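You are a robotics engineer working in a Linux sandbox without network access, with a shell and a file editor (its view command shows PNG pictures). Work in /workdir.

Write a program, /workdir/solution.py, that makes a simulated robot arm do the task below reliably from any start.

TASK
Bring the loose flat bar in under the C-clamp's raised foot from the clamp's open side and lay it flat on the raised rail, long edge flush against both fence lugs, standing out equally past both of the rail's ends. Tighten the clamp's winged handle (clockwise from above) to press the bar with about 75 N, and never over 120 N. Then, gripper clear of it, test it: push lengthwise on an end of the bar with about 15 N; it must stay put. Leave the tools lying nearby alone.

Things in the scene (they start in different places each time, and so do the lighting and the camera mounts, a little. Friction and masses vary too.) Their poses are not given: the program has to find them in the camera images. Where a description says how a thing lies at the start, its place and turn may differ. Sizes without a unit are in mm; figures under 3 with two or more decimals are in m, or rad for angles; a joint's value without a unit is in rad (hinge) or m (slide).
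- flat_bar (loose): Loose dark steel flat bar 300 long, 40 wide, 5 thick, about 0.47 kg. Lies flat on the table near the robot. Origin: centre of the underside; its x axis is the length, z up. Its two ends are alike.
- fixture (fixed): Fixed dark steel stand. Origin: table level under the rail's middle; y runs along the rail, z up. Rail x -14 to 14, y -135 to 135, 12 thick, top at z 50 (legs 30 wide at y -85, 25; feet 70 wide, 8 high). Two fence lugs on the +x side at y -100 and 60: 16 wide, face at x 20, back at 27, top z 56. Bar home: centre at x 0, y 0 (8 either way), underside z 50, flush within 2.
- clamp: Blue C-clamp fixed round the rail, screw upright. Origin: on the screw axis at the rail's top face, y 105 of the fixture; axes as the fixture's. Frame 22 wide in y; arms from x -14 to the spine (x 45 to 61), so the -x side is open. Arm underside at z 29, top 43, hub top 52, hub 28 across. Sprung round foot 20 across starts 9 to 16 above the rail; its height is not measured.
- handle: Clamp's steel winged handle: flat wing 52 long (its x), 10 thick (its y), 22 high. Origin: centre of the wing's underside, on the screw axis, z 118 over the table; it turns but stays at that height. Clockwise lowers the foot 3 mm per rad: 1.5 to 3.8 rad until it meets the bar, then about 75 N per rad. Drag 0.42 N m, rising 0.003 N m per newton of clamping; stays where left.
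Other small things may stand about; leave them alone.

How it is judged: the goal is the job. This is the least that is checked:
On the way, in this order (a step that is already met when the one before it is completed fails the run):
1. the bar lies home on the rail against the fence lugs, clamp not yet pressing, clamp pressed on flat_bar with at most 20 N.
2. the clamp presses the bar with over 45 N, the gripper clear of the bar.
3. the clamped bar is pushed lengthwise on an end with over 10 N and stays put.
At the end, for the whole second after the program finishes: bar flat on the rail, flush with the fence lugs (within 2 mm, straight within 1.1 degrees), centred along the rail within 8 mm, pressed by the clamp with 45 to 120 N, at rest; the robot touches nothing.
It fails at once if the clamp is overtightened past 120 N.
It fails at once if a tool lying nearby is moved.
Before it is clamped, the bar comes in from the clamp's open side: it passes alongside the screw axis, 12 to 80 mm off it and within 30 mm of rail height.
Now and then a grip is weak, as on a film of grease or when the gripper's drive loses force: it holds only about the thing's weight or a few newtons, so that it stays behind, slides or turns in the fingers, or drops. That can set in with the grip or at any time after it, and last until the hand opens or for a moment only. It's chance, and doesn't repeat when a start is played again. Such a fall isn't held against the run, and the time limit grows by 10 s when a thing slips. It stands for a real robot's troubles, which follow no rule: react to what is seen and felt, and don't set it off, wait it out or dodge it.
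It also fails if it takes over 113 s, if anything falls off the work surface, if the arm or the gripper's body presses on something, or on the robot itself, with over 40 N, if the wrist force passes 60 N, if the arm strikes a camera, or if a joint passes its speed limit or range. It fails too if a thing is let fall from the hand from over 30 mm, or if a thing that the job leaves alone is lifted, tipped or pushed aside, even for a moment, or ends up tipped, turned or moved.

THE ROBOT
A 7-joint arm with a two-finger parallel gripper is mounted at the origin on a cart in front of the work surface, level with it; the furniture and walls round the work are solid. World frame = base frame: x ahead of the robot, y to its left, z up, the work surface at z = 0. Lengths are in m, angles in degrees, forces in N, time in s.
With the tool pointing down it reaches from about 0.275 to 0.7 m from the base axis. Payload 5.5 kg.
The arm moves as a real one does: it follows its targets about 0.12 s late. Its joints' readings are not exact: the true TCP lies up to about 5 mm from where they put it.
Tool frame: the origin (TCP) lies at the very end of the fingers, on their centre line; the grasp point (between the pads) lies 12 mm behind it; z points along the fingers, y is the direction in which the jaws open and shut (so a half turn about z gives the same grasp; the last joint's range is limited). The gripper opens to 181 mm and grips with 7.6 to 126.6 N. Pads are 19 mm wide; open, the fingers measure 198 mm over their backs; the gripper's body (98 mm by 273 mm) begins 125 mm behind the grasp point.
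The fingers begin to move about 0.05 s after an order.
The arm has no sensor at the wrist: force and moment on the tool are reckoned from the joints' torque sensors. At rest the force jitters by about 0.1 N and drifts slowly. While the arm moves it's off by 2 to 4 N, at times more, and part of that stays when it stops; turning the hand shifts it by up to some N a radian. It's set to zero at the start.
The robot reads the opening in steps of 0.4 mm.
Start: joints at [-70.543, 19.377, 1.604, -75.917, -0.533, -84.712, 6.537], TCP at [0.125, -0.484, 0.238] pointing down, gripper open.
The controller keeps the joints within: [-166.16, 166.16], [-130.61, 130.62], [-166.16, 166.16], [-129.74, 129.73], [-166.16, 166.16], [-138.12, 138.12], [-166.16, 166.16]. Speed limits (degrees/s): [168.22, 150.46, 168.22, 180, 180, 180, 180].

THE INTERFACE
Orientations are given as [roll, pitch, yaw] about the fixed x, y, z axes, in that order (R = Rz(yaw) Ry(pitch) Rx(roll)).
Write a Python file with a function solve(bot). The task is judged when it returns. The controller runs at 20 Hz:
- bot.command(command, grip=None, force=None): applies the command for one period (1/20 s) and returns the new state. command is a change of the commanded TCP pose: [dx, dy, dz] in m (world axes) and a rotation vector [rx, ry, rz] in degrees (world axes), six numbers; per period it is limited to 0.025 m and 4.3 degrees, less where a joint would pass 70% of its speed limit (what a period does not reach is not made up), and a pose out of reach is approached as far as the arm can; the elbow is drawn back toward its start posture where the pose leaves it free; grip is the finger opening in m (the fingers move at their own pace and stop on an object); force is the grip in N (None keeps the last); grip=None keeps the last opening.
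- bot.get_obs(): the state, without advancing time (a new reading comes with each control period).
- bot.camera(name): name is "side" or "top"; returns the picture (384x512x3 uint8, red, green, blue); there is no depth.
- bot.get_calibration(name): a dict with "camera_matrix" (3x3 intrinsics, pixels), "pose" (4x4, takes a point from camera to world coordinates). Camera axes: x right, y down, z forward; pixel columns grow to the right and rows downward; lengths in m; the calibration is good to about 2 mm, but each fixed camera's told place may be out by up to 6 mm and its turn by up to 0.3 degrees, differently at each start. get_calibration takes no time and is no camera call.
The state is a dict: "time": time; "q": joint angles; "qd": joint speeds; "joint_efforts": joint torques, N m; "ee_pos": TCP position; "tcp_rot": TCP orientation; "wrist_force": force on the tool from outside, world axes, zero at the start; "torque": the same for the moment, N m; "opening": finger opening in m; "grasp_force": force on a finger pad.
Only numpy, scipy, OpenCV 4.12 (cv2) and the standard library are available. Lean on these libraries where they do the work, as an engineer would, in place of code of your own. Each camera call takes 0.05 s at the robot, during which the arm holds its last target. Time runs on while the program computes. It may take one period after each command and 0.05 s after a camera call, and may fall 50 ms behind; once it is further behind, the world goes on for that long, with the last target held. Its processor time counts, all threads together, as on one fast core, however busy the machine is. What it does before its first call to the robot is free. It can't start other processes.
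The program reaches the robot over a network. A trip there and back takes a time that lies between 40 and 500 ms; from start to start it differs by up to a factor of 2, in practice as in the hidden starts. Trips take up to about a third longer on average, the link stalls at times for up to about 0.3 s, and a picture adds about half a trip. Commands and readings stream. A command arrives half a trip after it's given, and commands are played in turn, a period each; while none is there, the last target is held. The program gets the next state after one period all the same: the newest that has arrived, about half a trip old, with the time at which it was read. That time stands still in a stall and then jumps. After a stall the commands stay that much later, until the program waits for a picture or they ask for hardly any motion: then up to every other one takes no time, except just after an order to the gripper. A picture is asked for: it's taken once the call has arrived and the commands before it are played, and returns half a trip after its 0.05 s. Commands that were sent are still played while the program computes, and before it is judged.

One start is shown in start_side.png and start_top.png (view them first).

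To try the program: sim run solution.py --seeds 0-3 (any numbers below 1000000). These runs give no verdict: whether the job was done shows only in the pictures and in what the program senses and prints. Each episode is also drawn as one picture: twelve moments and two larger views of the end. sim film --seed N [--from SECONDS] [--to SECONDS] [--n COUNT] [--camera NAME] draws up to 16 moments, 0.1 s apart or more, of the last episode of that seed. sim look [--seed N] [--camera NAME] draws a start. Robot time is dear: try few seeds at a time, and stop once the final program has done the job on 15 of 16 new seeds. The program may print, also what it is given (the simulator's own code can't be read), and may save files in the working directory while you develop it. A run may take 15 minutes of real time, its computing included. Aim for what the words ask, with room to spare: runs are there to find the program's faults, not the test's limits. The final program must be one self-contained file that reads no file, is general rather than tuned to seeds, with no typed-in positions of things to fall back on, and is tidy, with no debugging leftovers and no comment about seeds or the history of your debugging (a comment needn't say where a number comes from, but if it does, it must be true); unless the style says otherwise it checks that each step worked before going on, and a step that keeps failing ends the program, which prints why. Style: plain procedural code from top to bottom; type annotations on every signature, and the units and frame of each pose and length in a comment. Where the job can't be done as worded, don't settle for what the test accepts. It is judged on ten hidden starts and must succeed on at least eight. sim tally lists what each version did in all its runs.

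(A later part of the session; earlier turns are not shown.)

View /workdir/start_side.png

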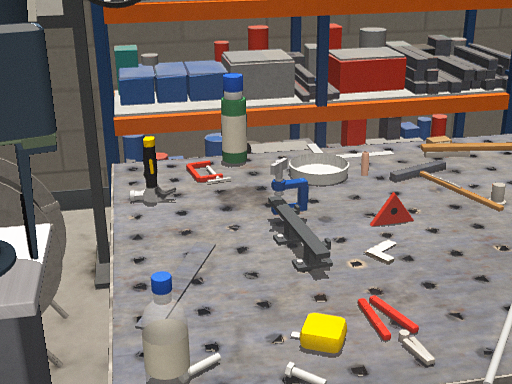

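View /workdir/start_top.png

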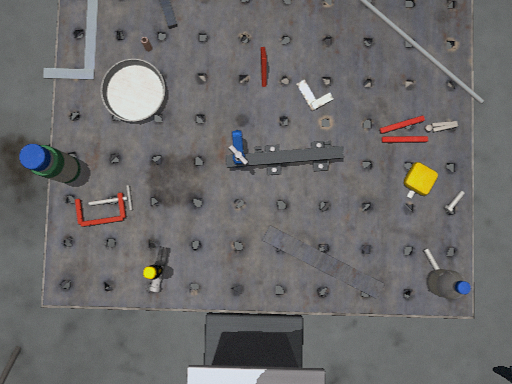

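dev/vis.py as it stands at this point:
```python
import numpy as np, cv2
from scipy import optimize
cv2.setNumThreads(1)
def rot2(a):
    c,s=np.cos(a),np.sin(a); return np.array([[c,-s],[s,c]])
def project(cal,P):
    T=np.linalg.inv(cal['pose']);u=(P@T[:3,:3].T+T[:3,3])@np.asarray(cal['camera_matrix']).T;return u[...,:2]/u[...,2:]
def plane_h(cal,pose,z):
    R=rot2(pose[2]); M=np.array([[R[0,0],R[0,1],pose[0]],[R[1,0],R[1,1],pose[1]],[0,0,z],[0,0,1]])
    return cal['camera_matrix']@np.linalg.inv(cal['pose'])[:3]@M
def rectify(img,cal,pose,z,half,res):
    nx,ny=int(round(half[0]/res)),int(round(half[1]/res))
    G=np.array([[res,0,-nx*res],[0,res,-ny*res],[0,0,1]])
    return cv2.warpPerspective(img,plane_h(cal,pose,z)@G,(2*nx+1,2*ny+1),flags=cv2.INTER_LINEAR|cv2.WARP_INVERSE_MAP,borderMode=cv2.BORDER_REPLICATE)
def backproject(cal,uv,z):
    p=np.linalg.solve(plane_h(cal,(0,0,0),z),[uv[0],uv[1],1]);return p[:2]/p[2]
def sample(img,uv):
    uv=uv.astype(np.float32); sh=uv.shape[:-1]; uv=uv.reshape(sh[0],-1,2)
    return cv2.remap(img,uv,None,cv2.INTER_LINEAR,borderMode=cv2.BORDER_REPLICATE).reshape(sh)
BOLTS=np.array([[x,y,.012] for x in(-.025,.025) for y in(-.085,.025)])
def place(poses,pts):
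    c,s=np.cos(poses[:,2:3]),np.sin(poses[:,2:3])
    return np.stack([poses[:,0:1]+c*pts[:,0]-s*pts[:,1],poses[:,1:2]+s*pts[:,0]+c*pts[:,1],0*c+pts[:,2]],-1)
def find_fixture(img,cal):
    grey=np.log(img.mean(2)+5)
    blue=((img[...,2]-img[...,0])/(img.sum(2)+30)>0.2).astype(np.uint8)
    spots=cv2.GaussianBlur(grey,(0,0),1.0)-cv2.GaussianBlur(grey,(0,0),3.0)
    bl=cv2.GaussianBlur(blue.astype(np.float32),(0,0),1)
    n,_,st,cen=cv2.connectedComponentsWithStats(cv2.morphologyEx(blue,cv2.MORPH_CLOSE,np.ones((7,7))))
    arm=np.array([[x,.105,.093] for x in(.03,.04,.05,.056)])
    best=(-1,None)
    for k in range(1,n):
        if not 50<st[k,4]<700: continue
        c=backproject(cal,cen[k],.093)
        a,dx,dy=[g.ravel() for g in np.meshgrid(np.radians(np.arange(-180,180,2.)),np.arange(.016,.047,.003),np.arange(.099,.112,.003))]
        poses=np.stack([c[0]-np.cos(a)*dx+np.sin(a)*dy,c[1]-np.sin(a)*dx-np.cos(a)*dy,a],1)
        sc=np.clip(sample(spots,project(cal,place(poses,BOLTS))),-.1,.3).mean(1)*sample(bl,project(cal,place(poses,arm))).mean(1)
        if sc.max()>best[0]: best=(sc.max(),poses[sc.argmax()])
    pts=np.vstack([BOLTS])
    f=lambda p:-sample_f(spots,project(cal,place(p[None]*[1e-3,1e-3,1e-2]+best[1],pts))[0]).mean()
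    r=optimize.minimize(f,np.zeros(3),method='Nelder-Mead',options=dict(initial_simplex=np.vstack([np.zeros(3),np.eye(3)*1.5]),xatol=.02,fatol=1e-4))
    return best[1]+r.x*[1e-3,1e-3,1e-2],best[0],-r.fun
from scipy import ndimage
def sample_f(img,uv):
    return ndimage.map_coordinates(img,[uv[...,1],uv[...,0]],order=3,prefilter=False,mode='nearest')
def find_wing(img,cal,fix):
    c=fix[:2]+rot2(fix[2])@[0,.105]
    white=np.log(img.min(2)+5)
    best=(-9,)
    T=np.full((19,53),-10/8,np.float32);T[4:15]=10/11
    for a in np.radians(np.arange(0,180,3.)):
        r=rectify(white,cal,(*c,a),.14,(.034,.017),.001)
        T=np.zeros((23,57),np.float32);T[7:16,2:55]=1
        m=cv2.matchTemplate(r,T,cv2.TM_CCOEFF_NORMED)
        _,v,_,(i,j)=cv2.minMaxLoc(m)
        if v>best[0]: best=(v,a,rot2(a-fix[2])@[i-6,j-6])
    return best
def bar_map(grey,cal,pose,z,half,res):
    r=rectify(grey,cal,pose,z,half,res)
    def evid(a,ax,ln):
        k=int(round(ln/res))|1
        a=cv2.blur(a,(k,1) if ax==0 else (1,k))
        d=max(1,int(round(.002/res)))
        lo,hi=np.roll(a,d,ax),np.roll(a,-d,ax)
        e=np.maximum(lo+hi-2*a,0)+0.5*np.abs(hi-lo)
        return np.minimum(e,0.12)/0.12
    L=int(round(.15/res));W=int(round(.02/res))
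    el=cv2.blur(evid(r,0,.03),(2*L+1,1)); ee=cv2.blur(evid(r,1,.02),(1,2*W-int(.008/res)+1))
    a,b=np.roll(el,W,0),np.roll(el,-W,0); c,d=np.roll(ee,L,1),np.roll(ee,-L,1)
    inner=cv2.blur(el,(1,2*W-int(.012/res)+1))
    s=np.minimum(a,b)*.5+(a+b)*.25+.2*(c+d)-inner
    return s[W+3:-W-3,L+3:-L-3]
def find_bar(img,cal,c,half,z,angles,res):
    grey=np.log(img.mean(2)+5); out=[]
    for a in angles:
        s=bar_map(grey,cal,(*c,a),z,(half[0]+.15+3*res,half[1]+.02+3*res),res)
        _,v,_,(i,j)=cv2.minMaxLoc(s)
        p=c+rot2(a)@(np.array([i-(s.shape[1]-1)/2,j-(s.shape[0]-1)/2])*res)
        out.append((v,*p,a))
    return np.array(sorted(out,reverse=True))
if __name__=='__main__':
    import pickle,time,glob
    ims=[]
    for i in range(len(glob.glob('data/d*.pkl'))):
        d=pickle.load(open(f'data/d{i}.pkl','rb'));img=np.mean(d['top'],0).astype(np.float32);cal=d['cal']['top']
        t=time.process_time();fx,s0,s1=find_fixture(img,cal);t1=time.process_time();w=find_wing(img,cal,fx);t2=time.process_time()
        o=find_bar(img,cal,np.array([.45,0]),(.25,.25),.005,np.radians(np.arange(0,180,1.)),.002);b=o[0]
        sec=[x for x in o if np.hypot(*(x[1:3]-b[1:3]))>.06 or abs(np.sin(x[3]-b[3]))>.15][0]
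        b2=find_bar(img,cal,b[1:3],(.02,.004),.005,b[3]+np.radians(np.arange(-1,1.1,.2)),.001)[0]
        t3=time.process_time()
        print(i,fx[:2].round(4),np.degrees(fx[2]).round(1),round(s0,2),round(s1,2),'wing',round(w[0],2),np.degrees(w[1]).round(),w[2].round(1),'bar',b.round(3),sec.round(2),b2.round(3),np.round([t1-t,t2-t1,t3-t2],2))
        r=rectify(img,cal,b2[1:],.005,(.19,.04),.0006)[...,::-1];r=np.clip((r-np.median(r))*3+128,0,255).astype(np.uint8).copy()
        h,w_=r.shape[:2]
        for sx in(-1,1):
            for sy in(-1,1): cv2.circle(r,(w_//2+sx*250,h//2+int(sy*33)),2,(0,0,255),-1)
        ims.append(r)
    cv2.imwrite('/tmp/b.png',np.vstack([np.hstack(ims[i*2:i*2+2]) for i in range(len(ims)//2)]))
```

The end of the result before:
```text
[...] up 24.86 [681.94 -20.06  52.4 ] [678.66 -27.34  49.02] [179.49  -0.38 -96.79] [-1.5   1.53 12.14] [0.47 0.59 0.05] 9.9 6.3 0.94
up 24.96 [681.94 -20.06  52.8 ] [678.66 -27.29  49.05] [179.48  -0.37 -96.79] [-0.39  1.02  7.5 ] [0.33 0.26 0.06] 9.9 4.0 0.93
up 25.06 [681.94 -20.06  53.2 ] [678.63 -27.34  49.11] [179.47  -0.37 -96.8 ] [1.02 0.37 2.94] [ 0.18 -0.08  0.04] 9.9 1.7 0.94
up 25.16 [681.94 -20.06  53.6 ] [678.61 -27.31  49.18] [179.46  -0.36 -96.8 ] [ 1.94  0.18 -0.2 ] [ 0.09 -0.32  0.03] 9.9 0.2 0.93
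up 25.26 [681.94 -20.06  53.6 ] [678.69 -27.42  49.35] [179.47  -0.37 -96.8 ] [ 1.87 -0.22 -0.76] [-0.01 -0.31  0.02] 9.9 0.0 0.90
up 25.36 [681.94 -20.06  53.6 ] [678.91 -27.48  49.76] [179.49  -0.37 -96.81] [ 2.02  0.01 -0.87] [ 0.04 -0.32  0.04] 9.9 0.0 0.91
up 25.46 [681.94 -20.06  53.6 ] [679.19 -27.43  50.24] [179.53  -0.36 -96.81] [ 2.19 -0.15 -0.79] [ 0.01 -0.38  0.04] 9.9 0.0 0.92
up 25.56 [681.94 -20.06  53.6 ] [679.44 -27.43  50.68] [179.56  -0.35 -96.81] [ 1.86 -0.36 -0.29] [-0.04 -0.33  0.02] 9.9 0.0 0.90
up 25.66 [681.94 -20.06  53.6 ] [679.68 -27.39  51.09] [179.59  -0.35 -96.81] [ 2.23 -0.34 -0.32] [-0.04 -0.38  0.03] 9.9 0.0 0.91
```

```bash
cd /workdir; cat > solution.py <<'E'
"""Lay a flat bar on a rail under a C-clamp, tighten the clamp and push-test the bar.

Units are m, rad, N, N m and s unless a name or comment says otherwise. Frames:
  world    the robot's base: x ahead, y left, z up from the table.
  fixture  on the table under the rail's middle: y along the rail, +x toward the fence lugs.
A flat pose is [x, y, yaw]. A tool pose is [x, y, z, yaw] of the TCP in the world with the
fingers pointing down; the jaws close across the yaw direction.
"""
from dataclasses import dataclass
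from typing import Any, Callable, Optional

import cv2
import numpy as np
from scipy import ndimage, optimize
from scipy.spatial.transform import Rotation

Array = np.ndarray
State = dict[str, Any]
Watch = Callable[[State], bool]

# The bar's own sizes (m).
BAR_LENGTH, BAR_WIDTH, BAR_THICKNESS = 0.300, 0.040, 0.005

# Fixture, clamp and handle (m, fixture frame).
RAIL_TOP = 0.050
SCREW = np.array([0.0, 0.105])
CLAMP_TOP = 0.093
WING_LENGTH, WING_THICKNESS, WING_TOP = 0.052, 0.010, 0.140
BOLTS = np.array([[x, y, 0.012] for x in (-0.025, 0.025) for y in (-0.085, 0.025)])
CLAMP_ARM = np.array([[x, SCREW[1], CLAMP_TOP] for x in (0.030, 0.040, 0.050, 0.056)])
# Outlines seen from above, as [x, y, half size in x, half size in y].
FIXTURE_OUTLINE = np.array([
    [0.000, 0.000, 0.014, 0.135],    # rail
    [0.000, -0.085, 0.035, 0.016],   # foot
    [0.000, 0.025, 0.035, 0.016],    # foot
    [0.020, -0.100, 0.007, 0.008],   # lug
    [0.020, 0.060, 0.007, 0.008],    # lug
    [0.025, 0.105, 0.040, 0.014],    # clamp
])
STAGING_X = -0.065   # the bar's centre before it slides in: beside the rail and the feet

# The screw.
FREE_TURN = (1.5, 3.8)     # rad until the foot meets the bar: least, most
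FORCE_PER_RAD = 75.0       # N of clamping per rad after that
DRAG_PER_NEWTON = 0.003    # N m of drag per N of clamping
CLAMP_FORCE = 75.0         # N
TEST_FORCE = 15.0          # N

# The robot (lengths in m, tool frame).
PERIOD = 0.05
PAD_WIDTH, FINGER_THICKNESS = 0.019, 0.0085
BODY_HALF = np.array([0.049, 0.1365])
WRIST_RANGE = np.radians(152.0)   # the part of the last joint's range that is used
LIGHT_GRIP, BAR_GRIP, WING_GRIP = 7.6, 70.0, 70.0   # N


class StepFailed(Exception):
    """A step did not work and cannot be put right."""


@dataclass
class Arm:
    """The link to the robot and what is known of it."""
    bot: Any
    state: State          # the newest reading
    target: Array         # tool pose last commanded
    fresh: bool = True    # False while the link stalls and the reading is the one before


@dataclass
class Scene:
    """Where the fixture is, for the camera and for the arm."""
    seen: Array       # flat pose of the fixture, world as the top camera has it
    offset: Array     # [x, y] in m, added to a seen place to give the arm's reading there
    rail_z: float     # m, the TCP height that the arm reads on the rail's top
    wing_yaw: float   # rad, world


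# ---------------------------------------------------------------- geometry

def rot(yaw: float) -> Array:
    """The 2x2 matrix of a turn about z."""
    return np.array([[np.cos(yaw), -np.sin(yaw)], [np.sin(yaw), np.cos(yaw)]])


def wrap(angle: float, period: float = 2 * np.pi) -> float:
    """The equivalent angle nearest to zero."""
    return (angle + period / 2) % period - period / 2


def fixture_pose(scene: Scene) -> Array:
    """Flat pose of the fixture in the world as the arm reads it."""
    return scene.seen + np.r_[scene.offset, 0.0]


def to_world(frame: Array, point: Array) -> Array:
    """World [x, y] of a point given in the frame that has this flat pose."""
    return frame[:2] + np.asarray(point) @ rot(frame[2]).T


def to_local(frame: Array, point: Array) -> Array:
    """[x, y], in the frame that has this flat pose, of a point given in the world."""
    return (np.asarray(point)[..., :2] - frame[:2]) @ rot(frame[2])


# ---------------------------------------------------------------- vision

def project(cal: dict, points: Array) -> Array:
    """Pixels [column, row] of world points [x, y, z]."""
    inverse = np.linalg.inv(cal["pose"])
    rays = (points @ inverse[:3, :3].T + inverse[:3, 3]) @ np.asarray(cal["camera_matrix"]).T
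    return rays[..., :2] / rays[..., 2:]


def plane_to_pixels(cal: dict, frame: Array, z: float) -> Array:
    """Homography from [x, y] in a frame (flat pose, world) at world height z to pixels."""
    plane = np.zeros((4, 3))
    plane[:2, :2] = rot(frame[2])
    plane[:, 2] = frame[0], frame[1], z, 1.0
    return np.asarray(cal["camera_matrix"]) @ np.linalg.inv(cal["pose"])[:3] @ plane


def rectify(image: Array, cal: dict, frame: Array, z: float, half: Array, cell: float) -> Array:
    """Plan view at height z centred on a frame: columns along its x, half size and cell in m."""
    nx, ny = np.round(np.asarray(half) / cell).astype(int)
    grid = np.array([[cell, 0, -nx * cell], [0, cell, -ny * cell], [0, 0, 1]])
    return cv2.warpPerspective(image, plane_to_pixels(cal, frame, z) @ grid, (2 * nx + 1, 2 * ny + 1),
                               flags=cv2.INTER_LINEAR | cv2.WARP_INVERSE_MAP,
                               borderMode=cv2.BORDER_REPLICATE)


def peak(scores: Array, cell: float) -> tuple[float, Array]:
    """The best score of a map, and its place [x, y] in m from the map's middle."""
    _, best, _, place = cv2.minMaxLoc(scores)
    return best, (np.array(place) - (np.array(scores.shape[::-1]) - 1) / 2) * cell


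def sample_model(image: Array, cal: dict, poses: Array, points: Array, order: int) -> Array:
    """Image values at model points [x, y, z], one row for each flat pose (world) of the model."""
    cos, sin = np.cos(poses[:, 2:]), np.sin(poses[:, 2:])
    world = np.stack(np.broadcast_arrays(poses[:, :1] + cos * points[:, 0] - sin * points[:, 1],
                                         poses[:, 1:2] + sin * points[:, 0] + cos * points[:, 1],
                                         points[:, 2]), axis=-1)
    pixels = project(cal, world)
    return ndimage.map_coordinates(image, [pixels[..., 1], pixels[..., 0]], order=order,
                                   prefilter=False, mode="nearest")


def find_fixture(image: Array, cal: dict) -> Optional[Array]:
    """Flat pose (world, as seen) of the fixture, from the blue clamp and the four bright bolts."""
    grey = np.log(image.mean(axis=2) + 5)
    spots = cv2.GaussianBlur(grey, (0, 0), 1.0) - cv2.GaussianBlur(grey, (0, 0), 3.0)
    blue = ((image[..., 2] - image[..., 0]) / (image.sum(axis=2) + 30) > 0.2).astype(np.uint8)
    blueness = cv2.GaussianBlur(blue.astype(np.float32), (0, 0), 1.0)
    joined = cv2.morphologyEx(blue, cv2.MORPH_CLOSE, np.ones((7, 7), np.uint8))
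    _, _, stats, centres = cv2.connectedComponentsWithStats(joined)
    # Every yaw, with the blue blob's middle anywhere on the clamp's arm (m, fixture frame).
    yaw, x, y = (grid.ravel() for grid in np.meshgrid(
        np.radians(np.arange(-180.0, 180.0, 2.0)), np.arange(0.016, 0.047, 0.003),
        SCREW[1] + np.arange(-0.006, 0.007, 0.003)))
    best, rough = 0.15, None
    for area, centre in zip(stats[:, cv2.CC_STAT_AREA], centres):
        if not 50 < area < 700:
            continue
        blob = np.linalg.solve(plane_to_pixels(cal, np.zeros(3), CLAMP_TOP), np.r_[centre, 1.0])
        poses = np.stack([blob[0] / blob[2] - np.cos(yaw) * x + np.sin(yaw) * y,
                          blob[1] / blob[2] - np.sin(yaw) * x - np.cos(yaw) * y, yaw], axis=1)
        scores = (np.clip(sample_model(spots, cal, poses, BOLTS, 1), -0.1, 0.3).mean(axis=1)
                  * sample_model(blueness, cal, poses, CLAMP_ARM, 1).mean(axis=1))
        if scores.max() > best:
            best, rough = scores.max(), poses[scores.argmax()]
    if rough is None:
        return None

    def cost(pose: Array) -> float:
        return -sample_model(spots, cal, pose[None], BOLTS, 3).mean()

    simplex = rough + np.vstack([np.zeros(3), np.diag([0.0015, 0.0015, 0.015])])
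    return optimize.minimize(cost, rough, method="Nelder-Mead",
                             options={"initial_simplex": simplex, "xatol": 5e-5}).x


def find_wing(image: Array, cal: dict, fixture: Array) -> Optional[float]:
    """Yaw (world) of the handle's bright wing, given the fixture's flat pose as seen."""
    white = np.log(image.min(axis=2) + 5)
    shape = np.zeros((23, 57), np.float32)   # 1 mm cells
    shape[7:16, 2:55] = 1.0
    yaws = np.radians(np.arange(0.0, 180.0, 1.5))
    scores = [cv2.matchTemplate(
        rectify(white, cal, np.r_[to_world(fixture, SCREW), yaw], WING_TOP, np.array([0.032, 0.015]), 0.001),
        shape, cv2.TM_CCOEFF_NORMED).max() for yaw in yaws]
    if max(scores) < 0.5:
        return None
    return float(yaws[ndimage.gaussian_filter1d(scores, 1.5, mode="wrap").argmax()])


def edge_evidence(plan: Array, axis: int, run: float, cell: float) -> Array:
    """0 to 1 for a dark line or a step, at least `run` m long, met when moving along `axis`."""
    cells = round(run / cell) | 1
    smooth = cv2.blur(plan, (cells, 1) if axis == 0 else (1, cells))
    gap = round(0.002 / cell)
    before, after = np.roll(smooth, gap, axis), np.roll(smooth, -gap, axis)
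    strength = np.maximum(before + after - 2 * smooth, 0) + 0.5 * np.abs(after - before)
    return np.minimum(strength / 0.12, 1.0)


def outline_scores(grey: Array, cal: dict, frame: Array, z: float, half: Array, cell: float) -> Array:
    """How well the bar's outline fits at each place within `half` m of a frame, along its x."""
    nx, ny = round(BAR_LENGTH / 2 / cell), round(BAR_WIDTH / 2 / cell)
    plan = rectify(grey, cal, frame, z, half + (np.array([nx, ny]) + 3) * cell, cell)
    sides = cv2.blur(edge_evidence(plan, 0, 0.03, cell), (2 * nx + 1, 1))
    ends = cv2.blur(edge_evidence(plan, 1, 0.02, cell), (1, 2 * ny + 1 - round(0.008 / cell)))
    inside = cv2.blur(sides, (1, 2 * ny + 1 - round(0.012 / cell)))
    left, right = np.roll(sides, ny, 0), np.roll(sides, -ny, 0)
    scores = (0.5 * np.minimum(left, right) + 0.25 * (left + right)
              + 0.2 * (np.roll(ends, nx, 1) + np.roll(ends, -nx, 1)) - inside)
    return scores[ny + 3:-ny - 3, nx + 3:-nx - 3]


def fit_outline(grey: Array, cal: dict, rough: Array, z: float) -> tuple[float, Array]:
    """Score and flat pose (world, as seen) of the best outline near a rough pose, top at z."""
    best, pose = -np.inf, rough
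    for turn in np.radians(np.arange(-1.2, 1.3, 0.2)):
        frame = rough + [0.0, 0.0, turn]
        score, place = peak(outline_scores(grey, cal, frame, z, np.array([0.03, 0.004]), 0.001), 0.001)
        if score > best:
            best, pose = score, np.r_[to_world(frame, place), frame[2]]
    return best, pose


def find_bar(image: Array, cal: dict, fixture: Array) -> Optional[Array]:
    """Flat pose (world, as seen) of the bar lying on the table within the arm's reach."""
    grey = np.log(image.mean(axis=2) + 5)
    cell, half = 0.002, np.array([0.28, 0.28])   # m, the search square
    ticks = np.linspace(-half[0], half[0], 2 * round(half[0] / cell) + 1, dtype=np.float32)
    across, along = ticks[:, None], ticks[None, :]
    candidates = []
    for yaw in np.radians(np.arange(0.0, 180.0, 1.0)):
        frame = np.array([0.5, 0.0, yaw])   # the middle of the arm's reach
        scores = outline_scores(grey, cal, frame, BAR_THICKNESS, half, cell).copy()
        ahead = frame[0] + np.float32(np.cos(yaw)) * along - np.float32(np.sin(yaw)) * across
        scores[(ahead < 0.29) | (ahead > 0.72)] = 0.0
        score, place = peak(scores, cell)
        candidates.append((score, np.r_[to_world(frame, place), yaw]))
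    candidates.sort(key=lambda candidate: -candidate[0])
    fits = [fit_outline(grey, cal, rough, BAR_THICKNESS) for _, rough in candidates[:8]]
    score, pose = max(fits, key=lambda fit: fit[0])
    return pose if score > 0.7 else None


def take_picture(arm: Arm) -> tuple[Array, dict]:
    """A picture from the top camera, and its calibration."""
    return arm.bot.camera("top").astype(np.float32), arm.bot.get_calibration("top")


# ---------------------------------------------------------------- motion

def tick(arm: Arm, change: Optional[Array] = None, grip: Optional[float] = None,
         force: Optional[float] = None) -> State:
    """One control period; `change` is added to the commanded tool pose."""
    change = np.zeros(4) if change is None else change
    arm.target = arm.target + change
    state = arm.bot.command([*change[:3], 0.0, 0.0, np.degrees(change[3])], grip, force)
    arm.fresh = state["time"] > arm.state["time"]
    arm.state = state
    return state


def measured(arm: Arm) -> Array:
    """The tool pose that the arm reads, its yaw taken nearest to the commanded one."""
    yaw = arm.target[3] + wrap(np.radians(arm.state["tcp_rot"][2]) - arm.target[3])
    return np.r_[arm.state["ee_pos"], yaw]


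def readings(arm: Arm, count: int) -> list[State]:
    """Hold still for this many new readings."""
    states = []
    while len(states) < count:
        tick(arm)
        if arm.fresh:
            states.append(arm.state)
    return states


def mean_force(arm: Arm, count: int = 3) -> Array:
    """Force on the tool (N, world axes), averaged while holding still."""
    return np.mean([state["wrist_force"] for state in readings(arm, count)], axis=0)


def come_to_rest(arm: Arm) -> None:
    """Wait until the commands under way have been played and the tool has stopped."""
    readings(arm, 6)
    for _ in range(15):
        before = measured(arm)
        readings(arm, 2)
        change = measured(arm) - before
        if np.linalg.norm(change[:3]) < 0.0004 and abs(change[3]) < 0.003:
            return


def move(arm: Arm, goal: Array, speed: float = 0.35, stop: Optional[Watch] = None) -> bool:
    """Move in a line to a tool pose at a top speed in m/s; False if `stop` ended it early."""
    change = np.asarray(goal) - arm.target
    distance = np.linalg.norm(change[:3])
    duration = max(1.5 * distance / speed, 1.5 * abs(change[3]) / 1.4, np.sqrt(6 * distance / 1.2))
    phase = np.linspace(0.0, 1.0, int(duration / PERIOD) + 2)
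    for share in np.diff(3 * phase ** 2 - 2 * phase ** 3):
        state = tick(arm, share * change)
        if stop is not None and stop(state):
            return False
    return True


def shift(arm: Arm, change: Array, speed: float = 0.35) -> None:
    """Move the tool by [x, y, z] in world axes."""
    move(arm, arm.target + np.r_[change, 0.0], speed)


def rise_to(arm: Arm, z: float) -> None:
    """Move the tool straight up or down to a world height."""
    shift(arm, np.array([0.0, 0.0, z - arm.target[2]]))


def settle(arm: Arm, tolerance: float = 0.0015) -> None:
    """Stop in free space and trim what joint friction or a clipped command left undone."""
    come_to_rest(arm)
    for _ in range(4):
        goal = arm.target
        error = goal - measured(arm)
        reading = Rotation.from_euler("xyz", arm.state["tcp_rot"], degrees=True)
        tilt = (Rotation.from_euler("xyz", [np.pi, 0.0, goal[3]]) * reading.inv()).as_rotvec(degrees=True)[:2]
        if np.abs(error[:3]).max() < tolerance and abs(error[3]) < 0.01 and np.abs(tilt).max() < 0.4:
            return
        if np.abs(tilt).max() >= 0.4:
            arm.bot.command([0.0, 0.0, 0.0, *tilt, 0.0])
        move(arm, goal + error, 0.1)
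        arm.target = goal
        come_to_rest(arm)
    if np.linalg.norm((arm.target - measured(arm))[:3]) > 0.006:
        raise StepFailed("the arm does not reach the place it was sent to")


def creep(arm: Arm, direction: Array, distance: float, stop: Watch, speed: float = 0.005) -> bool:
    """Feel along a unit direction (world) for up to `distance` m; True once `stop` says so.

    Readings come late, so the command is kept from running far ahead of the measured tool:
    that lead is what turns into force on contact.
    """
    start_target, start = arm.target[:3], measured(arm)[:3]
    while not stop(arm.state):
        travelled = (measured(arm)[:3] - start) @ direction
        lead = (arm.target[:3] - start_target) @ direction - travelled
        if travelled > distance or lead > 0.010:
            return False
        pace = speed * (1.0 if lead < 0.5 * speed + 0.0005 else 0.4) if arm.fresh else 0.0
        tick(arm, np.r_[direction * pace * PERIOD, 0.0])
    return True


def fingers_touch(state: State) -> bool:
    """Whether something presses on the empty fingers."""
    return state["grasp_force"] > 0.7


def set_fingers(arm: Arm, opening: float, force: float) -> float:
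    """Order an opening in m and wait until the fingers have it or stop on something."""
    before = arm.state["opening"]
    tick(arm, grip=opening, force=force)
    for count in range(20):
        first, second = readings(arm, 2)
        started = abs(second["opening"] - before) > 0.001 or count >= 5
        if abs(second["opening"] - opening) < 0.001 or (started and abs(second["opening"] - first["opening"]) < 0.0003):
            break
    return arm.state["opening"]


def handy_yaw(arm: Arm, place: Array, yaw: float) -> float:
    """Of the yaws that give the same grasp at a world place, the nearest that the wrist has."""
    bearing = np.arctan2(place[1], place[0])   # the last joint stands at about bearing - yaw
    options = [bearing + wrap(yaw - bearing, np.pi) + turn for turn in (-np.pi, 0.0, np.pi)]
    return min((option for option in options if abs(bearing - option) < np.radians(130.0)),
               key=lambda option: abs(option - arm.target[3]))


def touch_down(arm: Arm, depth: float) -> float:
    """Lower the empty fingers by up to `depth` m onto a surface; the TCP height read there."""
    if not creep(arm, np.array([0.0, 0.0, -1.0]), depth, fingers_touch):
        raise StepFailed("the fingers found no surface where one should be")
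    return float(arm.state["ee_pos"][2])


def swing_in(arm: Arm) -> None:
    """Go from beside the table to above its near middle, over the things that stand on it."""
    rise_to(arm, 0.32)
    move(arm, np.array([0.45, -0.15, 0.28, arm.target[3] + 0.6]), 0.5)


# ---------------------------------------------------------------- steps

def first_look(arm: Arm) -> tuple[Scene, Array]:
    """The scene and the bar's flat pose (world, as seen), with the arm still out of view."""
    for _ in range(3):
        image, cal = take_picture(arm)
        fixture = find_fixture(image, cal)
        if fixture is None:
            continue
        wing_yaw, bar = find_wing(image, cal, fixture), find_bar(image, cal, fixture)
        if wing_yaw is not None and bar is not None:
            return Scene(fixture, np.zeros(2), RAIL_TOP, wing_yaw), bar
    raise StepFailed("the fixture, its handle and the bar were not all seen")


def pinch(arm: Arm, width: float) -> Array:
    """Close lightly on a fixed thing `width` m wide; world [x, y] of its middle between the jaws.

    Off centre, one finger meets it first: the opening tells how far, the force which way.
    """
    wide = arm.state["opening"]
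    before = mean_force(arm)
    opening = set_fingers(arm, 0.0, LIGHT_GRIP)
    if opening < width - 0.003 or opening > wide - 0.003:
        raise StepFailed("the handle is not between the fingers")
    across = rot(arm.target[3])[:, 1]
    push = (mean_force(arm, 2) - before)[:2] @ across
    middle = measured(arm)[:2] + across * np.sign(push) * max(arm.state["opening"] - width, 0.0) / 2
    set_fingers(arm, wide, LIGHT_GRIP)
    return middle


def survey(arm: Arm, scene: Scene) -> None:
    """Feel the handle and the rail, to take out the errors of the camera and the joint readings."""
    screw = to_world(scene.seen, SCREW)
    yaw = handy_yaw(arm, screw, scene.wing_yaw)
    move(arm, np.r_[screw, WING_TOP + 0.025, yaw])
    settle(arm, 0.004)
    rise_to(arm, WING_TOP - 0.014)
    come_to_rest(arm)
    middle = pinch(arm, WING_THICKNESS)
    move(arm, np.r_[middle, arm.target[2], handy_yaw(arm, screw, yaw + np.pi / 2)])
    come_to_rest(arm)
    along = rot(yaw)[:, 0]
    middle = middle + along * ((pinch(arm, WING_LENGTH) - middle) @ along)
    scene.offset = middle - screw

    fixture = fixture_pose(scene)
    rise_to(arm, WING_TOP + 0.015)
    tick(arm, grip=0.006)
    spot = to_world(fixture, np.array([0.0, -0.01]))
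    move(arm, np.r_[spot, WING_TOP, handy_yaw(arm, spot, fixture[2] + np.pi / 2)])
    rise_to(arm, RAIL_TOP + 0.012)
    come_to_rest(arm)
    shift(arm, np.array([0.0, 0.0, RAIL_TOP + 0.007 - arm.state["ee_pos"][2]]))
    come_to_rest(arm)
    scene.rail_z = touch_down(arm, 0.016)
    rise_to(arm, RAIL_TOP + 0.03)
    print('survey', scene)


def holds_bar(state: State) -> bool:
    """Whether the fingers stand at the bar's width."""
    return abs(state["opening"] - BAR_WIDTH) < 0.003


def lost_bar(state: State) -> bool:
    """Whether the bar has left the fingers or turned between them."""
    return not holds_bar(state)


def grasp_bar(arm: Arm, scene: Scene, grasp: Array) -> float:
    """Grip the bar on the table at a flat pose (world); the TCP's height in m over its underside."""
    table_z = scene.rail_z - RAIL_TOP
    tick(arm, grip=0.058, force=LIGHT_GRIP)
    move(arm, np.r_[grasp[:2], arm.target[2], handy_yaw(arm, grasp, grasp[2])])
    rise_to(arm, table_z + 0.012)
    settle(arm, 0.003)
    shift(arm, np.array([0.0, 0.0, table_z + 0.004 - arm.state["ee_pos"][2]]))
    come_to_rest(arm)
    table_z = touch_down(arm, 0.010)
    print('table', table_z)
    creep(arm, np.array([0.0, 0.0, 1.0]), 0.002, lambda state: not fingers_touch(state), 0.004)
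    set_fingers(arm, 0.0, BAR_GRIP)
    return arm.state["ee_pos"][2] - table_z


def solve(bot: Any) -> None:
    cv2.setNumThreads(1)
    state = bot.get_obs()
    arm = Arm(bot, state, np.r_[state["ee_pos"], np.radians(state["tcp_rot"][2])])
    scene, bar = first_look(arm)
    tick(arm, grip=0.1, force=LIGHT_GRIP)
    swing_in(arm)
    survey(arm, scene)
    fixture = fixture_pose(scene)
    h = grasp_bar(arm, scene, bar + np.r_[scene.offset, 0])
    print('h', h, arm.state['opening'])
    rise_to(arm, 0.02)
    yaw = arm.target[3] + wrap(fixture[2] + np.pi / 2 - arm.target[3], np.pi)
    move(arm, np.r_[to_world(fixture, [STAGING_X, 0]), scene.rail_z + h + 0.002, yaw], 0.2)
    settle(arm, 0.0007)
    move(arm, np.r_[to_world(fixture, [-0.038, 0]), arm.target[2:]], 0.1)
    settle(arm, 0.0007)
    ex = np.r_[rot(fixture[2])[:, 0], 0]
    f0 = mean_force(arm)
    print('blocked', creep(arm, ex, 0.028, lambda s: (f0 - s['wrist_force']) @ ex > 8, 0.012))
    come_to_rest(arm)
    f0 = mean_force(arm)
    print('laid', creep(arm, np.array([0, 0, -1.]), 0.006, lambda s: (s['wrist_force'] - f0)[2] > 3.5, 0.003))
    set_fingers(arm, 0.05, LIGHT_GRIP)
    shift(arm, np.array([0, 0, -0.002]))
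    come_to_rest(arm)
    f0 = mean_force(arm)
    print('seated', creep(arm, ex, 0.02, lambda s: (f0 - s['wrist_force']) @ ex > 7, 0.005), to_local(fixture, measured(arm)))
    shift(arm, -ex * 0.005)
    set_fingers(arm, 0.07, LIGHT_GRIP)
    rise_to(arm, 0.12)
    move(arm, np.r_[0.33, -0.02, 0.24, arm.target[3]])
    come_to_rest(arm)
    image, cal = take_picture(arm)
    arm.bot.camera('side')
    s, p = fit_outline(np.log(image.mean(axis=2) + 5), cal, scene.seen + [0, 0, np.pi / 2], 0.055)
    print('on rail', s, to_local(scene.seen, p), np.degrees(p[2] - scene.seen[2]))
    screw = to_world(fixture, SCREW)
    az = np.arctan2(screw[1], screw[0])
    tick(arm, grip=0.075)
    move(arm, np.r_[screw, 0.165, arm.target[3]])
    rise_to(arm, 0.123)
    move(arm, np.r_[screw, 0.123, az - WRIST_RANGE])
    come_to_rest(arm)
    y0 = az + WRIST_RANGE - (az + WRIST_RANGE - scene.wing_yaw) % np.pi
    for _ in range(int((y0 - arm.target[3]) / .05)):
        tick(arm, np.array([0, 0, 0, .05]))
    move(arm, np.r_[screw, 0.123, y0])
    settle(arm, 0.001)
    set_fingers(arm, 0, WING_GRIP)
    m = []
    while arm.target[3] > az - WRIST_RANGE and y0 - arm.target[3] < 4.9:
        tick(arm, np.array([0, 0, 0, -.025]))
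        m.append(arm.state['torque'][2])
        if len(m) > 60 and np.mean(m[-6:]) - np.mean(m[25:55]) > 0.17:
            break
    come_to_rest(arm)
    readings(arm, 10)
    set_fingers(arm, 0.075, WING_GRIP)
    readings(arm, 10)
    arm.bot.camera('side')
    while arm.target[3] < y0:
        tick(arm, np.array([0, 0, 0, .05]))
    come_to_rest(arm)
    rise_to(arm, 0.16)
    tick(arm, grip=0.0, force=30)
    spot = to_world(fixture, [0, -0.168])
    move(arm, np.r_[spot, 0.15, handy_yaw(arm, spot, fixture[2] + np.pi / 2)])
    rise_to(arm, scene.rail_z - 0.002)
    settle(arm)
    ey = np.r_[rot(fixture[2])[:, 1], 0]
    f0 = mean_force(arm)
    print('pushed', creep(arm, ey, 0.02, lambda s: (f0 - s['wrist_force']) @ ey > 10, 0.004), to_local(fixture, measured(arm)))
    readings(arm, 25)
    shift(arm, -ey * 0.012)
    rise_to(arm, 0.12)
    come_to_rest(arm)
E
cat > dev/harness.py <<'E'

import pickle as _pk, sys as _sys, traceback as _tb
_solve = solve
class _Bot:
    def __init__(s,b): s.b=b;s.log=[];s.pics=[];s.arm=None
    def get_obs(s): return s.b.get_obs()
    def get_calibration(s,n): return s.b.get_calibration(n)
    def camera(s,n):
        p=s.b.camera(n);s.pics.append((n,len(s.log),p,s.b.get_calibration(n)));return p
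    def command(s,c,grip=None,force=None):
        f=_sys._getframe(1);names=[]
        while f and f.f_code.co_name!='solve':
            if 'arm' in f.f_locals: s.arm=f.f_locals['arm']
            names.append(f.f_code.co_name);f=f.f_back
        names=[n for n in names[::-1] if n not in('tick','readings','do_job')]
        if 'inject' in globals(): grip,force=inject(s,names,grip,force)
        o=s.b.command(c,grip,force)
        s.log.append(('/'.join(names[:2]),s.arm.target.copy(),o));return o
def solve(bot):
    b=_Bot(bot);key=int(abs(bot.get_calibration('top')['pose'][0][3])*1e7)%100000
    print('key',key)
    try: _solve(b)
    except Exception: print(_tb.format_exc())
    _pk.dump(b.log,open(f'/workdir/data/log{key}.pkl','wb'));_pk.dump(b.pics,open(f'/workdir/data/pics{key}.pkl','wb'))
E
cat > dev/go.sh <<'E'
cat solution.py dev/harness.py $2 > dev/logged.py; sim run dev/logged.py --seeds $1
E
sh dev/go.sh 3; python3 dev/plot.py data/log22782.pkl
```

View /tmp/p.png

```text
seed 3: ran (84.36 s, 1.15 s of it while the program computed)
  peaks (forces smoothed over 0.04 s; joint_speed as a share of its limit): {'wrist_N': 58.28, 'joint_speed': 0.56}
  printed:
    key 22782
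    survey Scene(seen=array([ 0.53466862, -0.01630017,  0.04412056]), offset=array([0.0015609 , 0.00928342]), rail_z=0.049229001690799926, wing_yaw=0.10471975511965978)
    table -0.0006813384321848869
    h 0.0012606474715530554 0.03834
    blocked False
    laid True
    seated True [ 0.00551901 -0.00019226]
    on rail 0.9700549840927124 [1.42469896e-17 1.00000000e-03] 90.0
    pushed False [ 0.00097318 -0.14812453]
seed 3 drawn, picture: /workdir/pics/film_14_3.png
1 run
```

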